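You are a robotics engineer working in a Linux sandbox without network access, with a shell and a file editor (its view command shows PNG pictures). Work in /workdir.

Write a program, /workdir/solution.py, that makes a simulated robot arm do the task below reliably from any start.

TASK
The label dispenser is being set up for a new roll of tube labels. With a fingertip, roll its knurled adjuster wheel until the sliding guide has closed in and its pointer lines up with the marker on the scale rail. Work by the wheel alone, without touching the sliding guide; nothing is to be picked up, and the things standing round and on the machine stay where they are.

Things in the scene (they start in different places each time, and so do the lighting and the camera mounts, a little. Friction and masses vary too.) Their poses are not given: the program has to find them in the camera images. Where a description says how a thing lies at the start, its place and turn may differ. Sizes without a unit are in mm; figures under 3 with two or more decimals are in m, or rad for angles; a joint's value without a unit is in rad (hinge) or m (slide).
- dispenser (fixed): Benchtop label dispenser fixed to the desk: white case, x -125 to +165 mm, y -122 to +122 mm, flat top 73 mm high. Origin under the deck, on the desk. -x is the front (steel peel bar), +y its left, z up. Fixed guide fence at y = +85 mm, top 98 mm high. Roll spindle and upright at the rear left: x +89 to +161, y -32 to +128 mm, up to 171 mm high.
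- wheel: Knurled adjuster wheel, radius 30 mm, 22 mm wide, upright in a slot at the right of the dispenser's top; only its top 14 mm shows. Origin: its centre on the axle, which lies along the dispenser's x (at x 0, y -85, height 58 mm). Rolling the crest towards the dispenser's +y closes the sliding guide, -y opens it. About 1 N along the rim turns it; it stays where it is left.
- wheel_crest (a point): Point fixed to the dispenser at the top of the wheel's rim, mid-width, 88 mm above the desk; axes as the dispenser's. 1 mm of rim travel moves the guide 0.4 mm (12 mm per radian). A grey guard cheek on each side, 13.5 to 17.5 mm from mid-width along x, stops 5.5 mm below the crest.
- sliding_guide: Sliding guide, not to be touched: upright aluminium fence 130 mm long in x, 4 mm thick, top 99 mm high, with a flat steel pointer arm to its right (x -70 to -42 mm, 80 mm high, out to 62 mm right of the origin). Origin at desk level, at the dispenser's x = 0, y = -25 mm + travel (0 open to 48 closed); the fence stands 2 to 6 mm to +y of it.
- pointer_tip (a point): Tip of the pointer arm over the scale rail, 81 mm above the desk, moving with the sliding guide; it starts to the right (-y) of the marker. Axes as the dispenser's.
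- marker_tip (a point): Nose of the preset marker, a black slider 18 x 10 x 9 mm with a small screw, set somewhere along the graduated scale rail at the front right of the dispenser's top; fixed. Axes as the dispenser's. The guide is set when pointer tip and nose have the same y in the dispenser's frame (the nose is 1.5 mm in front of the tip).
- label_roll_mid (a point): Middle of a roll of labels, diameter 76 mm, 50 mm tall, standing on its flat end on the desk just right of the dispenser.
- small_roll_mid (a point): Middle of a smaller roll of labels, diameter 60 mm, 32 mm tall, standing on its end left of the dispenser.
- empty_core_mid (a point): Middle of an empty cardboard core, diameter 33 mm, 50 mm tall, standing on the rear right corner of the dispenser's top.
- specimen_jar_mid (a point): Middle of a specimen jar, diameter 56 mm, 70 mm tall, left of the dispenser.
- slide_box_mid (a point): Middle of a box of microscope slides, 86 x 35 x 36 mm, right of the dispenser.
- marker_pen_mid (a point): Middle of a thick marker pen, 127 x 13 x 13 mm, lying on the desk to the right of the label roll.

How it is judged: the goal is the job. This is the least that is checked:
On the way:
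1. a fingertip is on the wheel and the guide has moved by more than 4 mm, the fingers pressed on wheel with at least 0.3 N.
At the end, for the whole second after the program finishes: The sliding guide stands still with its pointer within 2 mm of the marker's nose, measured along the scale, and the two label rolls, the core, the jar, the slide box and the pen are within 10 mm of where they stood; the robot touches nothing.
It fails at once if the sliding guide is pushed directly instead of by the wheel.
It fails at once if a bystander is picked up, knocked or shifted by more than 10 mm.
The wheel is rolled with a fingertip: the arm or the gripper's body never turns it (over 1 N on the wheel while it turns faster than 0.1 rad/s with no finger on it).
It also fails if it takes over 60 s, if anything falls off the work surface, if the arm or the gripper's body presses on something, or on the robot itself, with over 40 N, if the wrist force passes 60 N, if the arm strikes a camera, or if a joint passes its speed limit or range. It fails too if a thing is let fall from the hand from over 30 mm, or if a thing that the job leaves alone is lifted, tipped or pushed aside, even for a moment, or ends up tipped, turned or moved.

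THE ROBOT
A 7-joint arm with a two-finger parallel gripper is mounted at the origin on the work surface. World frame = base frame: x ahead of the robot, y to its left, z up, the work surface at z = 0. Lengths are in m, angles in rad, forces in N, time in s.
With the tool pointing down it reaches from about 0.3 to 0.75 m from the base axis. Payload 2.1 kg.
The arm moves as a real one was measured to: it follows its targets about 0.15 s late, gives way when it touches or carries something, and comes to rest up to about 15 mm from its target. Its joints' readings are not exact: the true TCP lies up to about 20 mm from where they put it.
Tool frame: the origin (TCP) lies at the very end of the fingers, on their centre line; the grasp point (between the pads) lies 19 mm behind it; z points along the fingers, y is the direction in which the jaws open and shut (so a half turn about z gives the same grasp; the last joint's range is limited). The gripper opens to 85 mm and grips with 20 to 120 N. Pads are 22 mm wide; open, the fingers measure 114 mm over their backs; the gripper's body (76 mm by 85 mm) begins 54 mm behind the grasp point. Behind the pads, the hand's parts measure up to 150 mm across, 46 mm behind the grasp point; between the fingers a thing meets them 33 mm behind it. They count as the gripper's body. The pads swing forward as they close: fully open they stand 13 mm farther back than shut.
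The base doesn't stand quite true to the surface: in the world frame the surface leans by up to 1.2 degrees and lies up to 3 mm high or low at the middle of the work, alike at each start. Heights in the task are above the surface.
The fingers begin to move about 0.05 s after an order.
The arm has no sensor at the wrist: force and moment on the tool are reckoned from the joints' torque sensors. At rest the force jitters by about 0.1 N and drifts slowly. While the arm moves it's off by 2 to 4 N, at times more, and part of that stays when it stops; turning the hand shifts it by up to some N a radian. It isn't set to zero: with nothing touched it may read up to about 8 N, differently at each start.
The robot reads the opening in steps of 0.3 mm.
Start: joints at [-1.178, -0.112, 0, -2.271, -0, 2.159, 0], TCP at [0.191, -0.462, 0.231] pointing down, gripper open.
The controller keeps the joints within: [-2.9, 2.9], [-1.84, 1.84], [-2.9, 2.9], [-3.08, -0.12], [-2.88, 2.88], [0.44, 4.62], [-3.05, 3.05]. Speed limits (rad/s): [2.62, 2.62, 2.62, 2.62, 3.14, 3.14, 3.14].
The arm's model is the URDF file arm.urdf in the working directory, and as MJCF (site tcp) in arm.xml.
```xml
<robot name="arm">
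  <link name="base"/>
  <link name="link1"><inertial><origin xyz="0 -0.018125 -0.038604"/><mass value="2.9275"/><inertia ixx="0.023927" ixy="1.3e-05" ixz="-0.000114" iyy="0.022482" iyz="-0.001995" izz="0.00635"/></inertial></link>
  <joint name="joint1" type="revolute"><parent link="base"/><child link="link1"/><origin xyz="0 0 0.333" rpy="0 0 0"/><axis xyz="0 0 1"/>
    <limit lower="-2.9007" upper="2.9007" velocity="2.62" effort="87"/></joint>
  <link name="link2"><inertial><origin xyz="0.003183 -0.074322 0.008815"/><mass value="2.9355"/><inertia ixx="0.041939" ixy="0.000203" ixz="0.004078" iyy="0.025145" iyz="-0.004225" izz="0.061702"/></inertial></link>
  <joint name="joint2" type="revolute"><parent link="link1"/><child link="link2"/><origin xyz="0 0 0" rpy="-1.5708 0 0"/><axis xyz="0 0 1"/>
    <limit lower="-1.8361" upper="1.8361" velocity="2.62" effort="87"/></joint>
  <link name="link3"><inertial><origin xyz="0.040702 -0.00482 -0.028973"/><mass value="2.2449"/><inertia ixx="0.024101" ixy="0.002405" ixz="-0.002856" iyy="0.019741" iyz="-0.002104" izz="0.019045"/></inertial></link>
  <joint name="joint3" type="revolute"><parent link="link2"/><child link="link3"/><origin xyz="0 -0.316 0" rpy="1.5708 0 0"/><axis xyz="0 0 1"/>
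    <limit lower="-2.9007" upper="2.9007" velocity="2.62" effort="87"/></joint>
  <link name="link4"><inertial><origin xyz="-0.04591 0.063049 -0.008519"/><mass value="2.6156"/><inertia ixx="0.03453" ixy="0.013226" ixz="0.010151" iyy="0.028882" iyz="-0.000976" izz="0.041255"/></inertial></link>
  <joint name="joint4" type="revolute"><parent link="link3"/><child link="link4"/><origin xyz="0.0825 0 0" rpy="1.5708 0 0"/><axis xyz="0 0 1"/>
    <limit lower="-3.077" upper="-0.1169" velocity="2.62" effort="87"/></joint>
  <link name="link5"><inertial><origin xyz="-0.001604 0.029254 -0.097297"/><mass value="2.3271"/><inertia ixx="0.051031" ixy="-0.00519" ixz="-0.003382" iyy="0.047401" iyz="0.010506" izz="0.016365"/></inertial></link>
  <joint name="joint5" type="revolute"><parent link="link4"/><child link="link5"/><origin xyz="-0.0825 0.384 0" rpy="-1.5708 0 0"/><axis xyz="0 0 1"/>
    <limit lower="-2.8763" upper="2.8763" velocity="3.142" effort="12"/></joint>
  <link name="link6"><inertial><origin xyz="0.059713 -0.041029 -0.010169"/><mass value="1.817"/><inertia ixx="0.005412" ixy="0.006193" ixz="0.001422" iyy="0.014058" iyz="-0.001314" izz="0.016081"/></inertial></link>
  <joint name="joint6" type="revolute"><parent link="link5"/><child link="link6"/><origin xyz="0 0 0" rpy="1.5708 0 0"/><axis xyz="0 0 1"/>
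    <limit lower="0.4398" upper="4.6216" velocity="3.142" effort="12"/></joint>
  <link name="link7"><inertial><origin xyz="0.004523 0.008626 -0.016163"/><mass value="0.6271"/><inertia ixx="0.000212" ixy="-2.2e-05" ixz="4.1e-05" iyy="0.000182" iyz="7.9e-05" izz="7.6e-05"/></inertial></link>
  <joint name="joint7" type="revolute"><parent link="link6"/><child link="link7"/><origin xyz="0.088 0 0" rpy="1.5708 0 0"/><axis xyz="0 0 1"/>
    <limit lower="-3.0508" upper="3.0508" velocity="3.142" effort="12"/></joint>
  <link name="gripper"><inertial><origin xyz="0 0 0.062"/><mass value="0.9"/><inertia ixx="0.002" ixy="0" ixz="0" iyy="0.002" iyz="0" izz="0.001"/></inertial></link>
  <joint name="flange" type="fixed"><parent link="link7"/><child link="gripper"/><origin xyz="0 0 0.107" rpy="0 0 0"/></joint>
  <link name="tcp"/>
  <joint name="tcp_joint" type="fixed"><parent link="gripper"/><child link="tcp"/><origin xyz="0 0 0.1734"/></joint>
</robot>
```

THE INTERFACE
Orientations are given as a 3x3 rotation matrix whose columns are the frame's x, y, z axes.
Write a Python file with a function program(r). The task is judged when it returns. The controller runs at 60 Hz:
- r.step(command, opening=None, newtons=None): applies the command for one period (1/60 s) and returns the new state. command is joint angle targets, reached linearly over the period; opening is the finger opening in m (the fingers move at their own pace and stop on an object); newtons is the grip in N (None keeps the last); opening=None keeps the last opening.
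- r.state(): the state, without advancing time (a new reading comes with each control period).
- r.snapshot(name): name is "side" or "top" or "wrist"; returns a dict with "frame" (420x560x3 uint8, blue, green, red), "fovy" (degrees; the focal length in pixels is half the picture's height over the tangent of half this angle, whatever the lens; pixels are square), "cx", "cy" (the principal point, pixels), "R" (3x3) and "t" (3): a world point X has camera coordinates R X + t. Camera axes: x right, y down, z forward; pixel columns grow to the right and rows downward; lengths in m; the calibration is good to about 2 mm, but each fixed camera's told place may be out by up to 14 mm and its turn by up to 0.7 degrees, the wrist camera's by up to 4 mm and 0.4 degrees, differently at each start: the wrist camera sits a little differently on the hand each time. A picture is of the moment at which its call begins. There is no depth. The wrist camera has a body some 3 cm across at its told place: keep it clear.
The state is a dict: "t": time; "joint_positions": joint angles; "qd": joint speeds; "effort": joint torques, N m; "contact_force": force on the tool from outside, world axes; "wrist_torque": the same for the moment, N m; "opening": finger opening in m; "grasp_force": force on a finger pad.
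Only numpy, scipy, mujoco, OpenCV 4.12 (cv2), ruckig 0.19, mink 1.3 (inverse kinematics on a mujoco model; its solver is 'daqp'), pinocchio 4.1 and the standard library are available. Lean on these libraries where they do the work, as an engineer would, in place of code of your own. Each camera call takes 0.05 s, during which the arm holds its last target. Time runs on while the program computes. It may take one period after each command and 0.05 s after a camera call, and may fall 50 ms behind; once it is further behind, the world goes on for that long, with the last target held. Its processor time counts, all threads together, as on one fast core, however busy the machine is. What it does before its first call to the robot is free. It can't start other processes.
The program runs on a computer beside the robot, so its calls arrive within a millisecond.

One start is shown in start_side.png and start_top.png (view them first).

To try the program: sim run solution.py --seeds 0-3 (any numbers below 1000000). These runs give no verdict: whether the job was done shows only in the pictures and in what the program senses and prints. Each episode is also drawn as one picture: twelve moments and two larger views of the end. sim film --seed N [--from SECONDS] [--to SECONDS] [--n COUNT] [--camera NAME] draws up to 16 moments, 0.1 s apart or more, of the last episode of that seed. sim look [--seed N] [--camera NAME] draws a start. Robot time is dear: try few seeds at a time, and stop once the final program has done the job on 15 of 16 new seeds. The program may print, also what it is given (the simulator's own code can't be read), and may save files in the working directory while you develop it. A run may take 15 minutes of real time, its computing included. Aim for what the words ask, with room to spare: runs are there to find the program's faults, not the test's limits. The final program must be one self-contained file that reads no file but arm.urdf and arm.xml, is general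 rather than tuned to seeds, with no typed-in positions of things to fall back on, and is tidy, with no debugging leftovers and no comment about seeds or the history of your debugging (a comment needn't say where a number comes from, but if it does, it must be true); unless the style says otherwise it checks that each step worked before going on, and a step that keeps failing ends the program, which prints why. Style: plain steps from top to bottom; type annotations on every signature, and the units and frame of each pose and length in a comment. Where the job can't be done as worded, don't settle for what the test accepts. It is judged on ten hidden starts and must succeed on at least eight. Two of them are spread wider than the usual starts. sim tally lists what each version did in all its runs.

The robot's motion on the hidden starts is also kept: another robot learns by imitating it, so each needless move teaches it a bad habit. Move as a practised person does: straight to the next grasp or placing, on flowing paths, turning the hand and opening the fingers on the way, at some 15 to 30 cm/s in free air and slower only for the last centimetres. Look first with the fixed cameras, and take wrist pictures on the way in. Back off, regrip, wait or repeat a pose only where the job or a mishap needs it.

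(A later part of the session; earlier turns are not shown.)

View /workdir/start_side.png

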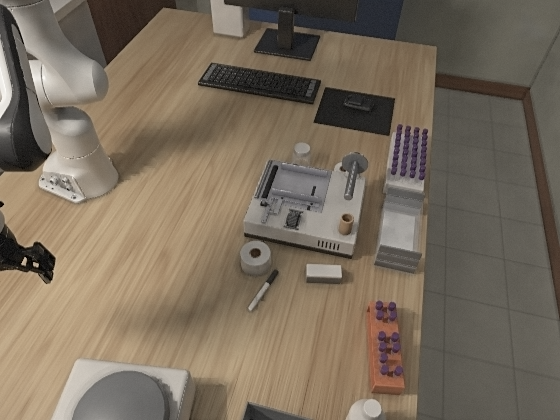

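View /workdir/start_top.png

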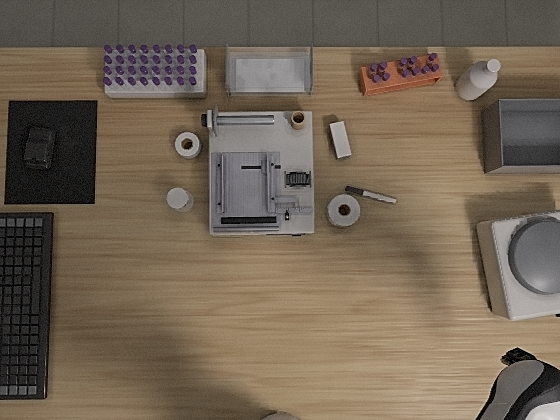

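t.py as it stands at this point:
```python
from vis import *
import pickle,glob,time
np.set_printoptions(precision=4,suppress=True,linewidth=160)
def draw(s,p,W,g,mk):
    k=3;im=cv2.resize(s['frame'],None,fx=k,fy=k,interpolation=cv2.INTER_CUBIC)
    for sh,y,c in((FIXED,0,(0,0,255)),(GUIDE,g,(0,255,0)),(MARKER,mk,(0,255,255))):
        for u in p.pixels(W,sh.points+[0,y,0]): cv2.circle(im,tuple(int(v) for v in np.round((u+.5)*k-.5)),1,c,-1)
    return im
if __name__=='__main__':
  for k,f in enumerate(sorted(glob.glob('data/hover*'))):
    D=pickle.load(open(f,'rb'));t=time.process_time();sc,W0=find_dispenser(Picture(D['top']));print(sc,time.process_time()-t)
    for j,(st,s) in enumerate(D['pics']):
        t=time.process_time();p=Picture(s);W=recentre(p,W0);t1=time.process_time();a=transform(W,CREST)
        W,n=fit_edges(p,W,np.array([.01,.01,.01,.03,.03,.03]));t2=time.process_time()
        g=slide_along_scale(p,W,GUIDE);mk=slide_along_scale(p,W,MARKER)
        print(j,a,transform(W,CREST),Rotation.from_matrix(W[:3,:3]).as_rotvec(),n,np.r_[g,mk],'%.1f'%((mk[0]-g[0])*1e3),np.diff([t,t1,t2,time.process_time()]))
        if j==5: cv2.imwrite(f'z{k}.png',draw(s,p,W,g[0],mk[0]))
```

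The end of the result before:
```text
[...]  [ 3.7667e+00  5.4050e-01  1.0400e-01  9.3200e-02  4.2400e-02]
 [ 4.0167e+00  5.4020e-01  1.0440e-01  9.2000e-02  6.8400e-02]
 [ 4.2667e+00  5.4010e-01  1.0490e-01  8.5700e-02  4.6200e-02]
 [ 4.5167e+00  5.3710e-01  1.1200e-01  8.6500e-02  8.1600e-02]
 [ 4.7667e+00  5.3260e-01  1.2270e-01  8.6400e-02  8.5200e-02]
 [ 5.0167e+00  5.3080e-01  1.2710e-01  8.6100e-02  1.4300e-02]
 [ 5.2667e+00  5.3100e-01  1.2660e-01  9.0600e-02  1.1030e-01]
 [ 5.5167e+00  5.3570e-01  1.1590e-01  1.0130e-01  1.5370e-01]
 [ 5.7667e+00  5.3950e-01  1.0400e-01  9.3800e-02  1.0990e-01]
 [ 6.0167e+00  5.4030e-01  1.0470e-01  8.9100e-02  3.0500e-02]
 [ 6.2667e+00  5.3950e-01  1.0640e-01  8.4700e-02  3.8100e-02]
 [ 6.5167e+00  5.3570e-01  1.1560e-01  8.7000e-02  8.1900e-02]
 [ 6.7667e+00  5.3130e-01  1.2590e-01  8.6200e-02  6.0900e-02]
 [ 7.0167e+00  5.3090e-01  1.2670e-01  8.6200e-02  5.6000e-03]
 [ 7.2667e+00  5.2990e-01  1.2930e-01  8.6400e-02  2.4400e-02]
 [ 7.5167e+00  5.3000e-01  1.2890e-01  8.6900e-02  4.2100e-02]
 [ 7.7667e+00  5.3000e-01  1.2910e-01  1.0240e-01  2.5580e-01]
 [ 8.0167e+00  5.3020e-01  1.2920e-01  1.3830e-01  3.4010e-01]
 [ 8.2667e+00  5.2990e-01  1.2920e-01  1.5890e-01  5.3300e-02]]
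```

```bash
cd /workdir; sim run dbg.py --seeds 3; cat > show.py <<'E'
import sys,pickle,numpy as np,glob,cv2
np.set_printoptions(precision=1,suppress=True,linewidth=170,floatmode='fixed')
f=sorted(glob.glob('data/run_*'))[int(sys.argv[1])];L=pickle.load(open(f,'rb'));S=np.array(L['steps']);W=L['frame'];R=W[:3,:3]
loc=lambda p:((p-W[:3,3])@R-[0,-.085,.088])*1e3
t0=float(sys.argv[2]);k=int(sys.argv[3])
for s in S[S[:,0]>t0][::k]: print('%.2f'%s[0],'ref',loc(s[1:4]),'tip',loc(s[4:7]),'F',s[7:10]@R,'trim',s[10:13]@R*1e3,'lean',s[13:16]@R*1e3)
E
python show.py -1 0 4
```

```text
seed 3: ran (8.73 s)
  peaks (forces smoothed over 0.04 s; joint_speed as a share of its limit): {'wrist_N': 19.78, 'joint_speed': 0.23}
  printed:
      look t=1.73 True gap 21.5 [ 504.4 -207.8   93.5] [-0.026 -0.027  0.064]
      look t=2.42 True gap 21.6 [ 503.9 -204.9   93.4] [-0.024 -0.033  0.067]
      touch t=2.73 rim -21.0 offset -0.9 free 2.1 lean 10.5
      rolled t=3.67 to 6.0 load 0.8 lean 4.4
      look t=3.67 True gap 11.0 [ 503.9 -202.9   94. ] [-0.022 -0.037  0.069]
      touch t=4.70 rim -21.0 offset 0.1 free 0.3 lean 3.1
      rolled t=5.65 to 6.5 load 1.0 lean 2.3
      look t=5.65 True gap 0.6 [ 504.  -202.9   94.2] [-0.023 -0.039  0.069]
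      rolled t=6.03 to 8.0 load 4.6 lean 4.2
      look t=6.03 True gap 1.2 [ 504.  -202.8   94. ] [-0.022 -0.038  0.069]
      rolled t=6.48 to 11.0 load 10.1 lean 2.0
      look t=6.48 True gap -0.3 [ 504.2 -202.8   94.2] [-0.024 -0.037  0.069]
      look t=6.78 True gap -0.3 [ 504.3 -202.9   94.4] [-0.025 -0.038  0.068]
    Guide set: the pointer is 0.3 mm from the marker.
    data/run_000.pkl
seed 3 drawn, picture: /workdir/pics/film_7_3.png
1 run
0.07 ref [-324.5 -239.0  141.2] tip [-324.5 -239.0  141.2] F [1.5 0.5 1.6] trim [-0.0  0.0 -0.0] lean [0.0 0.0 0.0]
0.13 ref [-324.1 -238.6  140.8] tip [-324.5 -239.0  141.2] F [1.4 0.6 1.3] trim [ 0.0  0.0 -0.0] lean [0.0 0.0 0.0]
0.20 ref [-322.2 -236.9  139.8] tip [-324.5 -238.9  140.9] F [0.8 0.1 2.5] trim [ 0.2  0.2 -0.1] lean [0.0 0.0 0.0]
0.27 ref [-317.9 -233.1  138.6] tip [-323.5 -237.3  139.4] F [ 0.3 -0.8  3.1] trim [ 0.6  0.5 -0.3] lean [0.0 0.0 0.0]
0.33 ref [-311.3 -227.3  137.4] tip [-318.9 -232.6  136.4] F [-1.4 -3.6  2.8] trim [ 0.6  0.5 -0.3] lean [0.0 0.0 0.0]
0.40 ref [-302.3 -219.4  136.2] tip [-308.6 -225.0  132.8] F [-1.9 -2.2  0.8] trim [ 0.6  0.5 -0.3] lean [0.0 0.0 0.0]
0.47 ref [-291.0 -210.0  134.9] tip [-293.3 -214.7  129.8] F [-1.6 -2.8 -0.1] trim [ 0.6  0.5 -0.3] lean [0.0 0.0 0.0]
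0.53 ref [-277.7 -200.3  133.6] tip [-275.8 -202.6  128.3] F [ 0.2 -2.0  0.2] trim [ 0.6  0.5 -0.3] lean [0.0 0.0 0.0]
0.60 ref [-263.2 -190.6  132.2] tip [-258.9 -190.1  128.5] F [ 0.2 -0.7 -1.2] trim [ 0.6  0.5 -0.3] lean [0.0 0.0 0.0]
0.67 ref [-248.7 -180.9  130.9] tip [-244.0 -178.6  129.5] F [ 1.1 -0.3 -0.8] trim [ 0.6  0.5 -0.3] lean [0.0 0.0 0.0]
0.73 ref [-234.1 -171.2  129.5] tip [-231.0 -168.4  129.9] F [ 0.4 -1.1 -0.6] trim [ 0.6  0.5 -0.3] lean [0.0 0.0 0.0]
0.80 ref [-219.5 -161.6  128.1] tip [-218.6 -159.4  129.0] F [ 0.1 -1.1  1.0] trim [ 0.6  0.5 -0.3] lean [0.0 0.0 0.0]
0.87 ref [-205.0 -151.9  126.8] tip [-205.6 -150.2  127.0] F [-0.3 -2.1 -0.7] trim [ 0.6  0.5 -0.3] lean [0.0 0.0 0.0]
0.93 ref [-190.4 -142.2  125.4] tip [-191.3 -140.0  125.2] F [-0.6 -1.1 -0.5] trim [ 0.6  0.5 -0.3] lean [0.0 0.0 0.0]
1.00 ref [-175.8 -132.5  124.0] tip [-175.9 -129.1  123.7] F [-0.5 -1.6  0.0] trim [ 0.6  0.5 -0.3] lean [0.0 0.0 0.0]
1.07 ref [-161.3 -122.9  122.7] tip [-160.9 -117.9  122.2] F [-0.6 -1.2 -0.1] trim [ 0.6  0.5 -0.3] lean [0.0 0.0 0.0]
1.13 ref [-146.7 -113.2  121.3] tip [-147.0 -107.2  120.6] F [ 0.8 -0.2  0.1] trim [ 0.6  0.5 -0.3] lean [0.0 0.0 0.0]
1.20 ref [-132.2 -103.5  120.0] tip [-133.8  -97.7  119.5] F [-2.0 -0.8 -0.6] trim [ 0.6  0.5 -0.3] lean [0.0 0.0 0.0]
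1.27 ref [-117.6  -93.9  118.6] tip [-120.4  -89.0  118.8] F [-0.2  0.4  0.8] trim [ 0.6  0.5 -0.3] lean [0.0 0.0 0.0]
1.33 ref [-103.0  -84.2  117.2] tip [-106.2  -80.2  118.2] F [-1.4 -1.1  0.9] trim [ 0.6  0.5 -0.3] lean [0.0 0.0 0.0]
1.40 ref [-88.5 -74.5 115.9] tip [-91.3 -70.6 117.1] F [-0.9 -1.3  0.5] trim [ 0.6  0.5 -0.3] lean [0.0 0.0 0.0]
1.47 ref [-73.9 -64.8 114.5] tip [-76.1 -60.3 115.3] F [-0.6 -0.9  0.8] trim [ 0.6  0.5 -0.3] lean [0.0 0.0 0.0]
1.53 ref [-59.3 -55.2 113.2] tip [-61.3 -49.8 113.3] F [-0.9 -0.8  0.1] trim [ 0.6  0.5 -0.3] lean [0.0 0.0 0.0]
1.60 ref [-45.0 -45.5 111.8] tip [-47.0 -39.9 111.4] F [-0.5 -1.9 -0.2] trim [ 0.6  0.5 -0.3] lean [0.0 0.0 0.0]
1.67 ref [-31.9 -35.8 110.5] tip [-32.9 -30.9 110.1] F [-1.8 -0.2 -0.9] trim [ 0.6  0.5 -0.3] lean [0.0 0.0 0.0]
1.73 ref [-20.9 -26.5 109.2] tip [-19.3 -22.2 109.0] F [ 0.5 -2.0  1.3] trim [ 0.6  0.5 -0.3] lean [0.0 0.0 0.0]
1.85 ref [ -7.5 -14.6 106.0] tip [ -2.3  -7.2 105.6] F [ 2.0 -0.1  0.4] trim [ 0.6  0.5 -0.3] lean [0.0 0.0 0.0]
1.92 ref [ -3.1 -10.5 102.0] tip [  2.0  -1.1 103.1] F [ 1.0 -0.3  0.8] trim [ 0.6  0.5 -0.3] lean [0.0 0.0 0.0]
1.98 ref [-1.1 -8.5 95.7] tip [ 2.4  1.1 99.5] F [1.9 0.7 1.5] trim [ 0.6  0.5 -0.3] lean [0.0 0.0 0.0]
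2.05 ref [-0.6 -8.5 87.3] tip [ 1.1 -1.2 93.5] F [1.2 0.7 2.2] trim [ 0.6  0.5 -0.3] lean [0.0 0.0 0.0]
2.12 ref [-0.6 -9.6 77.7] tip [-1.7 -5.7 83.1] F [ 0.8 -0.5  3.3] trim [ 0.6  0.5 -0.3] lean [0.0 0.0 0.0]
2.18 ref [ -0.6 -11.0  67.9] tip [ -4.7 -10.1  69.1] F [0.2 0.2 1.7] trim [ 0.6  0.5 -0.3] lean [0.0 0.0 0.0]
2.25 ref [ -0.6 -12.4  58.2] tip [ -5.9 -12.5  54.4] F [-0.8 -0.9  0.7] trim [ 0.6  0.5 -0.3] lean [0.0 0.0 0.0]
2.32 ref [ -0.6 -13.9  48.4] tip [ -4.5 -12.8  42.3] F [-0.4 -0.7  0.2] trim [ 0.6  0.5 -0.3] lean [0.0 0.0 0.0]
2.38 ref [ -0.6 -15.3  38.6] tip [ -2.2 -12.8  33.4] F [ 0.5 -0.3  1.4] trim [ 0.6  0.5 -0.3] lean [0.0 0.0 0.0]
2.50 ref [ -0.7 -17.4  22.1] tip [ -0.3 -14.1  21.9] F [0.8 0.9 2.2] trim [ 0.6  0.5 -0.3] lean [0.0 0.0 0.0]
2.57 ref [ -0.6 -18.1  14.5] tip [ -0.6 -15.0  15.0] F [0.6 0.0 4.0] trim [ 0.6  0.5 -0.3] lean [0.0 0.0 0.0]
2.63 ref [ -0.5 -18.8   9.2] tip [ -1.6 -15.9   6.5] F [-0.1 -0.3  2.4] trim [ 0.6 -0.0 -0.2] lean [0.0 0.0 0.0]
2.70 ref [ -0.3 -19.7   6.0] tip [ -2.5 -16.6  -1.6] F [-0.6  0.0 -0.8] trim [ 0.9 -0.5  0.6] lean [0.0 0.0 0.0]
2.77 ref [ -0.0 -20.5  -4.1] tip [ -2.5 -20.2  -4.0] F [-0.2  0.3  0.3] trim [ 1.2 -0.9  1.2] lean [-0.0  4.8 -9.5]
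2.83 ref [ -0.0 -20.1  -3.9] tip [ -1.6 -22.6  -2.9] F [ 0.0 -1.4  3.7] trim [ 1.6 -0.8  1.2] lean [ -0.0   5.0 -10.2]
2.90 ref [ -0.0 -18.8  -3.4] tip [ -0.6 -20.3  -5.0] F [ 0.1 -3.5  3.3] trim [ 1.8 -0.5  1.4] lean [ -0.0   4.9 -11.4]
2.97 ref [ -0.0 -16.4  -2.4] tip [ -0.3 -20.4  -5.6] F [-2.6 -5.9  7.8] trim [ 1.8 -0.1  1.5] lean [ -0.0   3.8 -11.5]
3.03 ref [ -0.0 -13.2  -1.6] tip [ -0.1 -19.4  -5.4] F [-4.5 -9.5 11.6] trim [1.9 0.8 1.7] lean [ -0.0   2.4 -11.1]
3.10 ref [-0.0 -9.9 -1.1] tip [  0.0 -17.5  -4.2] F [ -5.5 -10.4  12.4] trim [1.9 2.0 1.9] lean [ -0.0   1.0 -10.6]
3.17 ref [-0.0 -6.6 -0.9] tip [  0.1 -13.6  -2.4] F [-6.1 -9.5 14.7] trim [1.9 3.3 2.0] lean [-0.0  0.0 -9.5]
3.23 ref [-0.0 -3.3 -0.9] tip [ 0.0 -7.4 -0.7] F [-5.4 -5.6 13.5] trim [1.9 4.3 2.0] lean [-0.0  0.0 -8.1]
3.30 ref [-0.0  0.1 -0.9] tip [ 0.1  0.9 -0.1] F [-4.1 -3.4 13.2] trim [1.9 4.7 2.0] lean [-0.0  0.0 -6.8]
3.37 ref [-0.0  3.1 -0.9] tip [0.3 8.7 0.1] F [-3.9 -0.8  9.0] trim [1.8 4.3 2.0] lean [-0.0  0.0 -5.7]
3.43 ref [-0.0  5.1 -0.9] tip [ 0.2 13.4 -0.3] F [-2.3 -0.1  8.5] trim [1.8 3.1 2.0] lean [-0.0  0.0 -5.2]
3.50 ref [-0.0  5.9 -0.9] tip [ 0.2 14.2 -0.5] F [-1.6  0.6  9.3] trim [1.7 1.7 2.0] lean [-0.0  0.0 -5.0]
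3.57 ref [-0.0  6.0 -0.9] tip [ 0.1 12.8 -0.2] F [-0.9  2.9  9.1] trim [1.7 0.4 2.0] lean [-0.0  0.0 -4.5]
3.63 ref [-0.0  6.0 -0.9] tip [0.0 9.9 0.3] F [0.3 1.6 2.6] trim [ 1.7 -0.6  2.0] lean [-0.0  0.0 -4.2]
3.75 ref [-0.0  6.0 -0.5] tip [-0.2  5.0  0.3] F [1.5 3.1 4.4] trim [ 1.7 -0.9  1.9] lean [-0.0  0.0 -2.8]
3.82 ref [0.0 6.0 1.3] tip [-0.2  4.6  0.3] F [1.1 2.6 4.1] trim [ 1.7 -0.7  1.8] lean [-0.0  0.0 -1.1]
3.88 ref [0.1 5.9 4.4] tip [0.1 4.6 0.6] F [-0.5  2.7  0.2] trim [ 1.7 -0.5  2.2] lean [-0.0  0.0 -0.5]
3.95 ref [0.3 5.8 7.8] tip [1.2 4.3 1.9] F [-0.3  3.0 -1.7] trim [ 1.7 -0.3  3.0] lean [-0.0  0.0 -0.2]
4.02 ref [ 0.4  5.7 10.2] tip [3.9 3.4 6.1] F [ 0.5  1.2 -2.4] trim [1.4 0.0 3.9] lean [-0.0  0.0 -0.1]
4.08 ref [ 0.5  5.1 10.9] tip [ 6.2  2.6 11.9] F [-1.6  0.9  0.3] trim [0.7 0.5 4.3] lean [-0.0  0.0 -0.0]
4.15 ref [ 0.5  2.7 10.4] tip [ 6.5  2.3 16.5] F [ 0.1 -0.3 -0.5] trim [-0.3  0.8  3.8] lean [-0.0  0.0 -0.0]
4.22 ref [ 0.4 -1.8  9.8] tip [ 5.1  1.9 16.7] F [2.6 1.2 1.0] trim [-1.3  0.6  2.6] lean [ 0.0  0.0 -0.0]
4.28 ref [ 0.2 -7.4  9.2] tip [ 0.3 -0.6 13.0] F [0.7 2.6 1.5] trim [-1.8 -0.3  1.6] lean [ 0.0  0.0 -0.0]
4.35 ref [ -0.0 -13.0   8.5] tip [-5.2 -7.8  8.7] F [0.3 2.5 0.4] trim [-1.5 -1.4  1.2] lean [ 0.0  0.0 -0.0]
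4.42 ref [ -0.2 -17.4   7.7] tip [ -8.7 -18.5   6.0] F [-1.0  2.4 -0.0] trim [-0.4 -1.9  1.4] lean [ 0.0  0.0 -0.0]
4.48 ref [ -0.3 -19.8   5.9] tip [ -7.6 -28.7   6.0] F [-0.9 -0.2  0.8] trim [ 1.0 -1.2  1.6] lean [ 0.0  0.0 -0.0]
4.55 ref [ -0.3 -20.4   3.2] tip [ -3.2 -32.6   6.4] F [-0.9 -2.2  1.2] trim [2.0 0.6 1.3] lean [ 0.0  0.0 -0.0]
4.62 ref [ -0.1 -20.4   0.9] tip [  0.0 -27.4   3.8] F [ 0.2 -1.4  1.5] trim [2.2 2.4 0.8] lean [ 0.0  0.0 -0.0]
4.68 ref [  0.4 -20.8  -0.2] tip [  1.3 -17.1  -1.7] F [-0.2 -1.2 -0.2] trim [2.2 2.9 0.5] lean [ 0.0  0.0 -0.0]
4.75 ref [  0.0 -20.5  -3.1] tip [  2.1 -15.7  -1.9] F [-1.3  0.8  0.1] trim [1.9 2.2 0.3] lean [-0.0  0.9 -1.8]
4.82 ref [  0.0 -19.9  -2.8] tip [  0.9 -18.3  -1.6] F [0.4 2.3 2.0] trim [ 1.6  1.6 -0.0] lean [-0.0  1.0 -2.0]
4.88 ref [  0.0 -18.3  -2.1] tip [ -1.1 -19.1  -3.3] F [0.4 0.2 0.9] trim [ 1.5  1.5 -0.1] lean [-0.0  1.1 -2.8]
4.95 ref [  0.0 -15.6  -1.2] tip [ -1.0 -18.7  -3.9] F [-2.8 -2.9  4.5] trim [1.7 1.8 0.1] lean [-0.0  1.1 -3.5]
5.02 ref [  0.0 -12.4  -0.4] tip [ -0.6 -17.6  -3.7] F [-6.4 -6.1  8.0] trim [1.9 2.6 0.2] lean [-0.0  0.7 -3.8]
5.08 ref [ 0.0 -9.1  0.0] tip [ -0.6 -15.3  -2.6] F [-5.0 -6.9  8.9] trim [2.0 3.6 0.3] lean [-0.0  0.2 -3.4]
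5.15 ref [ 0.0 -5.8  0.1] tip [ -0.5 -10.8  -1.1] F [-7.1 -6.1  9.6] trim [2.1 4.6 0.3] lean [-0.0  0.0 -2.7]
5.22 ref [ 0.0 -2.5  0.1] tip [-0.6 -3.9  0.0] F [-4.8 -2.8  6.7] trim [2.2 5.2 0.3] lean [-0.0  0.0 -2.0]
5.28 ref [0.0 0.9 0.1] tip [-0.4  4.1  0.2] F [-5.2 -1.6  8.6] trim [2.3 5.1 0.3] lean [-0.0  0.0 -2.0]
5.35 ref [0.0 3.8 0.1] tip [-0.4 10.1  0.3] F [-3.5 -1.2  4.7] trim [2.3 4.4 0.3] lean [-0.0  0.0 -2.0]
5.42 ref [0.0 5.7 0.1] tip [-0.3 12.8 -0.0] F [-3.3 -0.9  7.2] trim [2.4 3.2 0.3] lean [-0.0  0.0 -2.0]
5.48 ref [0.0 6.4 0.1] tip [-0.4 12.6 -0.1] F [-2.2 -0.3  7.8] trim [2.5 2.1 0.3] lean [-0.0  0.0 -2.0]
5.55 ref [0.0 6.5 0.1] tip [-0.6 11.8  0.1] F [0.1 0.9 5.8] trim [2.5 1.1 0.3] lean [-0.0  0.0 -2.0]
5.62 ref [0.0 6.5 0.1] tip [-0.7 10.2  0.4] F [1.8 1.0 1.4] trim [2.7 0.3 0.3] lean [-0.0  0.0 -2.1]
5.73 ref [0.0 6.7 0.1] tip [-0.7  7.3  0.4] F [2.1 1.4 3.5] trim [ 2.8 -0.1  0.3] lean [-0.0  0.0 -2.7]
5.80 ref [0.0 7.4 0.1] tip [-0.7  6.9  0.4] F [1.9 1.2 3.1] trim [ 2.9 -0.1  0.3] lean [-0.0 -0.0 -3.2]
5.87 ref [0.0 7.9 0.1] tip [-0.6  7.2  0.4] F [0.7 0.1 3.5] trim [ 3.0 -0.0  0.3] lean [-0.0 -0.1 -3.6]
5.93 ref [0.0 8.0 0.1] tip [-0.5  7.5  0.4] F [-1.8  0.4  4.6] trim [3.1 0.1 0.3] lean [-0.0 -0.1 -4.0]
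6.00 ref [0.0 8.0 0.1] tip [-0.5  7.6  0.4] F [-1.8  0.6  4.9] trim [3.2 0.2 0.3] lean [-0.0 -0.1 -4.2]
6.12 ref [0.0 8.2 0.1] tip [-0.5  7.6  0.4] F [-1.7  1.0  5.2] trim [3.2 0.3 0.3] lean [-0.0 -0.2 -4.2]
6.18 ref [0.0 9.1 0.0] tip [-0.5  7.6  0.4] F [-1.6  1.1  5.4] trim [3.3 0.4 0.3] lean [-0.0 -0.3 -4.3]
6.25 ref [ 0.0 10.3 -0.1] tip [-0.4  7.9  0.3] F [-2.4 -0.2  7.9] trim [3.4 0.8 0.3] lean [-0.0 -0.5 -4.2]
6.32 ref [ 0.0 10.9 -0.2] tip [-0.2  9.0  0.1] F [-5.5 -0.1 13.2] trim [3.5 1.1 0.2] lean [-0.0 -0.5 -3.7]
6.38 ref [ 0.0 11.0 -0.2] tip [-0.3 10.3  0.1] F [-5.0  0.2 11.3] trim [3.5 1.4 0.2] lean [-0.0 -0.3 -2.3]
6.45 ref [ 0.0 11.0 -0.2] tip [-0.2 11.1  0.1] F [-5.6  0.1 10.8] trim [3.5 1.4 0.2] lean [-0.0 -0.3 -2.0]
6.57 ref [ 0.0 11.0  0.2] tip [-0.2 11.1  0.1] F [-5.5  0.5 10.5] trim [3.6 1.4 0.2] lean [-0.0 -0.2 -1.3]
6.63 ref [ 0.1 10.9  2.1] tip [-0.2 11.1  0.2] F [-5.1  0.8  9.5] trim [3.6 1.4 0.3] lean [-0.0 -0.1 -0.5]
6.70 ref [ 0.2 10.8  6.1] tip [ 0.2 10.9  0.7] F [-0.3  0.1  0.5] trim [3.7 1.4 0.8] lean [-0.0 -0.0 -0.2]
6.77 ref [ 0.4 10.7 12.3] tip [ 2.1 10.1  2.8] F [-0.6  0.4 -1.7] trim [3.6 1.4 1.6] lean [-0.0 -0.0 -0.1]
6.88 ref [ 0.9 10.3 27.9] tip [ 8.7  6.9 16.7] F [ 0.6  0.9 -2.3] trim [3.6 1.4 1.6] lean [-0.0 -0.0 -0.0]
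6.95 ref [ 1.2 10.0 37.9] tip [10.5  5.7 29.5] F [ 0.5 -0.8 -3.3] trim [3.6 1.4 1.6] lean [-0.0 -0.0 -0.0]
7.02 ref [ 1.6  9.8 47.7] tip [10.1  5.6 45.0] F [ 0.6 -1.0 -1.4] trim [3.6 1.4 1.6] lean [-0.0 -0.0 -0.0]
7.08 ref [ 1.8  9.6 56.3] tip [ 8.4  6.2 60.2] F [ 0.4 -0.6 -0.3] trim [3.6 1.4 1.6] lean [-0.0 -0.0 -0.0]
7.15 ref [ 2.0  9.4 62.8] tip [ 6.6  7.0 72.2] F [ 0.8  0.7 -0.2] trim [3.2 1.6 1.0] lean [-0.0 -0.0 -0.0]
7.22 ref [ 2.2  9.3 67.1] tip [ 5.7  7.6 78.4] F [1.6 0.6 0.2] trim [ 2.5  2.0 -0.8] lean [-0.0 -0.0 -0.0]
7.28 ref [ 2.3  9.3 69.3] tip [ 4.8  8.1 78.1] F [ 1.4 -0.9  0.7] trim [ 2.0  2.2 -2.5] lean [-0.0 -0.0 -0.0]
7.35 ref [ 2.3  9.3 69.8] tip [ 2.1  9.4 73.2] F [ 0.9 -0.3  1.2] trim [ 1.7  2.4 -3.7] lean [ 0.0 -0.0 -0.0]
```

```bash
cd /workdir; cat > ident.py <<'E'
import pickle,glob,numpy as np,mujoco,os
from scipy.optimize import least_squares
from multiprocessing import Pool
np.set_printoptions(precision=3,suppress=True,linewidth=170)
xml=open('arm.xml').read().replace('<worldbody>','<option gravity="0 0 0" timestep="%r" noslip_iterations="2"/><worldbody>'%(1/360)).replace('<site name="tcp"','<site name="fl"/><site name="tcp"')
m=mujoco.MjModel.from_xml_string(xml);d=mujoco.MjData(m);m.dof_solimp[:,:2]=.99,.999;m.dof_solref[:,0]=.006
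data=[]
for f in sorted(glob.glob('data/hover*'))[:1]:
    L=pickle.load(open(f,'rb'))['log'];data.append((np.array([s['t'] for _,s in L]),np.array([q for q,_ in L]),np.array([s['joint_positions'] for _,s in L])))
S=np.array(pickle.load(open('data/run_000.pkl','rb'))['steps']);a=S[S[:,0]<2.7];data.append((a[:,0],a[:,16:23],a[:,23:30]))
KQ=np.array([40,30,50,25,35,25,10.]);KD=np.array([4,6,5,5,3,2,1.])
def torque(p,d,qt,m=m):
    J=np.zeros((6,m.nv));mujoco.mj_jacSite(m,d,J[:3],J[3:],0);J=J[:,:7]
    e=qt-d.qpos[:7];v=d.qvel[:7]
    return p[0]*KQ*e-p[1]*KD*v+J.T@(np.repeat(p[2:4]*[750,15],3)*(J@e)-np.repeat(p[4:6]*[37,2],3)*(J@v))
def sim(p,t,c,q):
    mujoco.mj_resetData(m,d);d.qpos[:]=q[0];m.dof_frictionloss[:]=abs(p[8:15]);mujoco.mj_forward(m,d)
    tt=np.c_[t-1/60+1e-6,t].ravel();cc=np.stack([np.r_[c[:1],c[:-1]],c],1).reshape(-1,7);o=np.argsort(tt);
    T=np.arange(t[0],t[-1]+.01,1/360);C=np.array([np.interp(T-p[6]*.05,tt[o],cc[o,j]) for j in range(7)]).T
    out=np.zeros((len(T),10));f=C[0].copy();al=1-np.exp(-1/360/max(1e-4,p[7]*.03))
    for i in range(len(T)):
        out[i,:7]=d.qpos;out[i,7:]=d.site_xpos[1];f+=al*(C[i]-f);d.qfrc_applied[:]=torque(p,d,f)+np.r_[0,p[15],0,p[16],0,0,0];mujoco.mj_step(m,d)
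    return out[np.round((t-t[0])*360).astype(int)]
def tips(q):
    o=[]
    for x in q: d.qpos[:]=x;mujoco.mj_kinematics(m,d);o.append(d.site_xpos[1].copy())
    return np.array(o)
TP=[tips(q) for _,_,q in data]
def res(p):
    R=[]
    for w,(t,c,q),tp in zip((1,2),data,TP):
        o=sim(p,t,c,q);R+=[w*((o[:,7:]-tp)*1e3).ravel(),w*((o[:,:7]-q)*100).ravel()]
    return np.concatenate(R)
if __name__=='__main__':
    p=np.r_[np.ones(6),.5,.5,1,1,.8,1,.5,.4,.4,0,0]
    with Pool(4) as P:
        def jac(p):
            h=.03;R=P.map(res,[p]+[p+h*e for e in np.eye(len(p))]);return (np.array(R[1:])-R[0]).T/h
        o=least_squares(res,p,jac,max_nfev=20,verbose=1)
    print(o.x);np.save('plant.npy',o.x)
    for (t,c,q),tp in zip(data,TP): print(np.sqrt(((sim(o.x,t,c,q)[:,7:]-tp)**2).mean(0))*1e3)
E
OMP_NUM_THREADS=1 python ident.py
```

View /workdir/pics/film_7_3.png

```text
The maximum number of function evaluations is exceeded.
Function evaluations 20, initial cost 2.6199e+04, final cost 1.7275e+02, first-order optimality 5.57e+00.
[ 0.956  1.071  0.988  1.     0.945  0.918  1.365  0.062  0.863  1.167  0.677  0.912  0.739  0.844  0.478  1.456 -0.782]
[0.128 0.269 0.178]
[0.228 0.116 0.18 ]
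```

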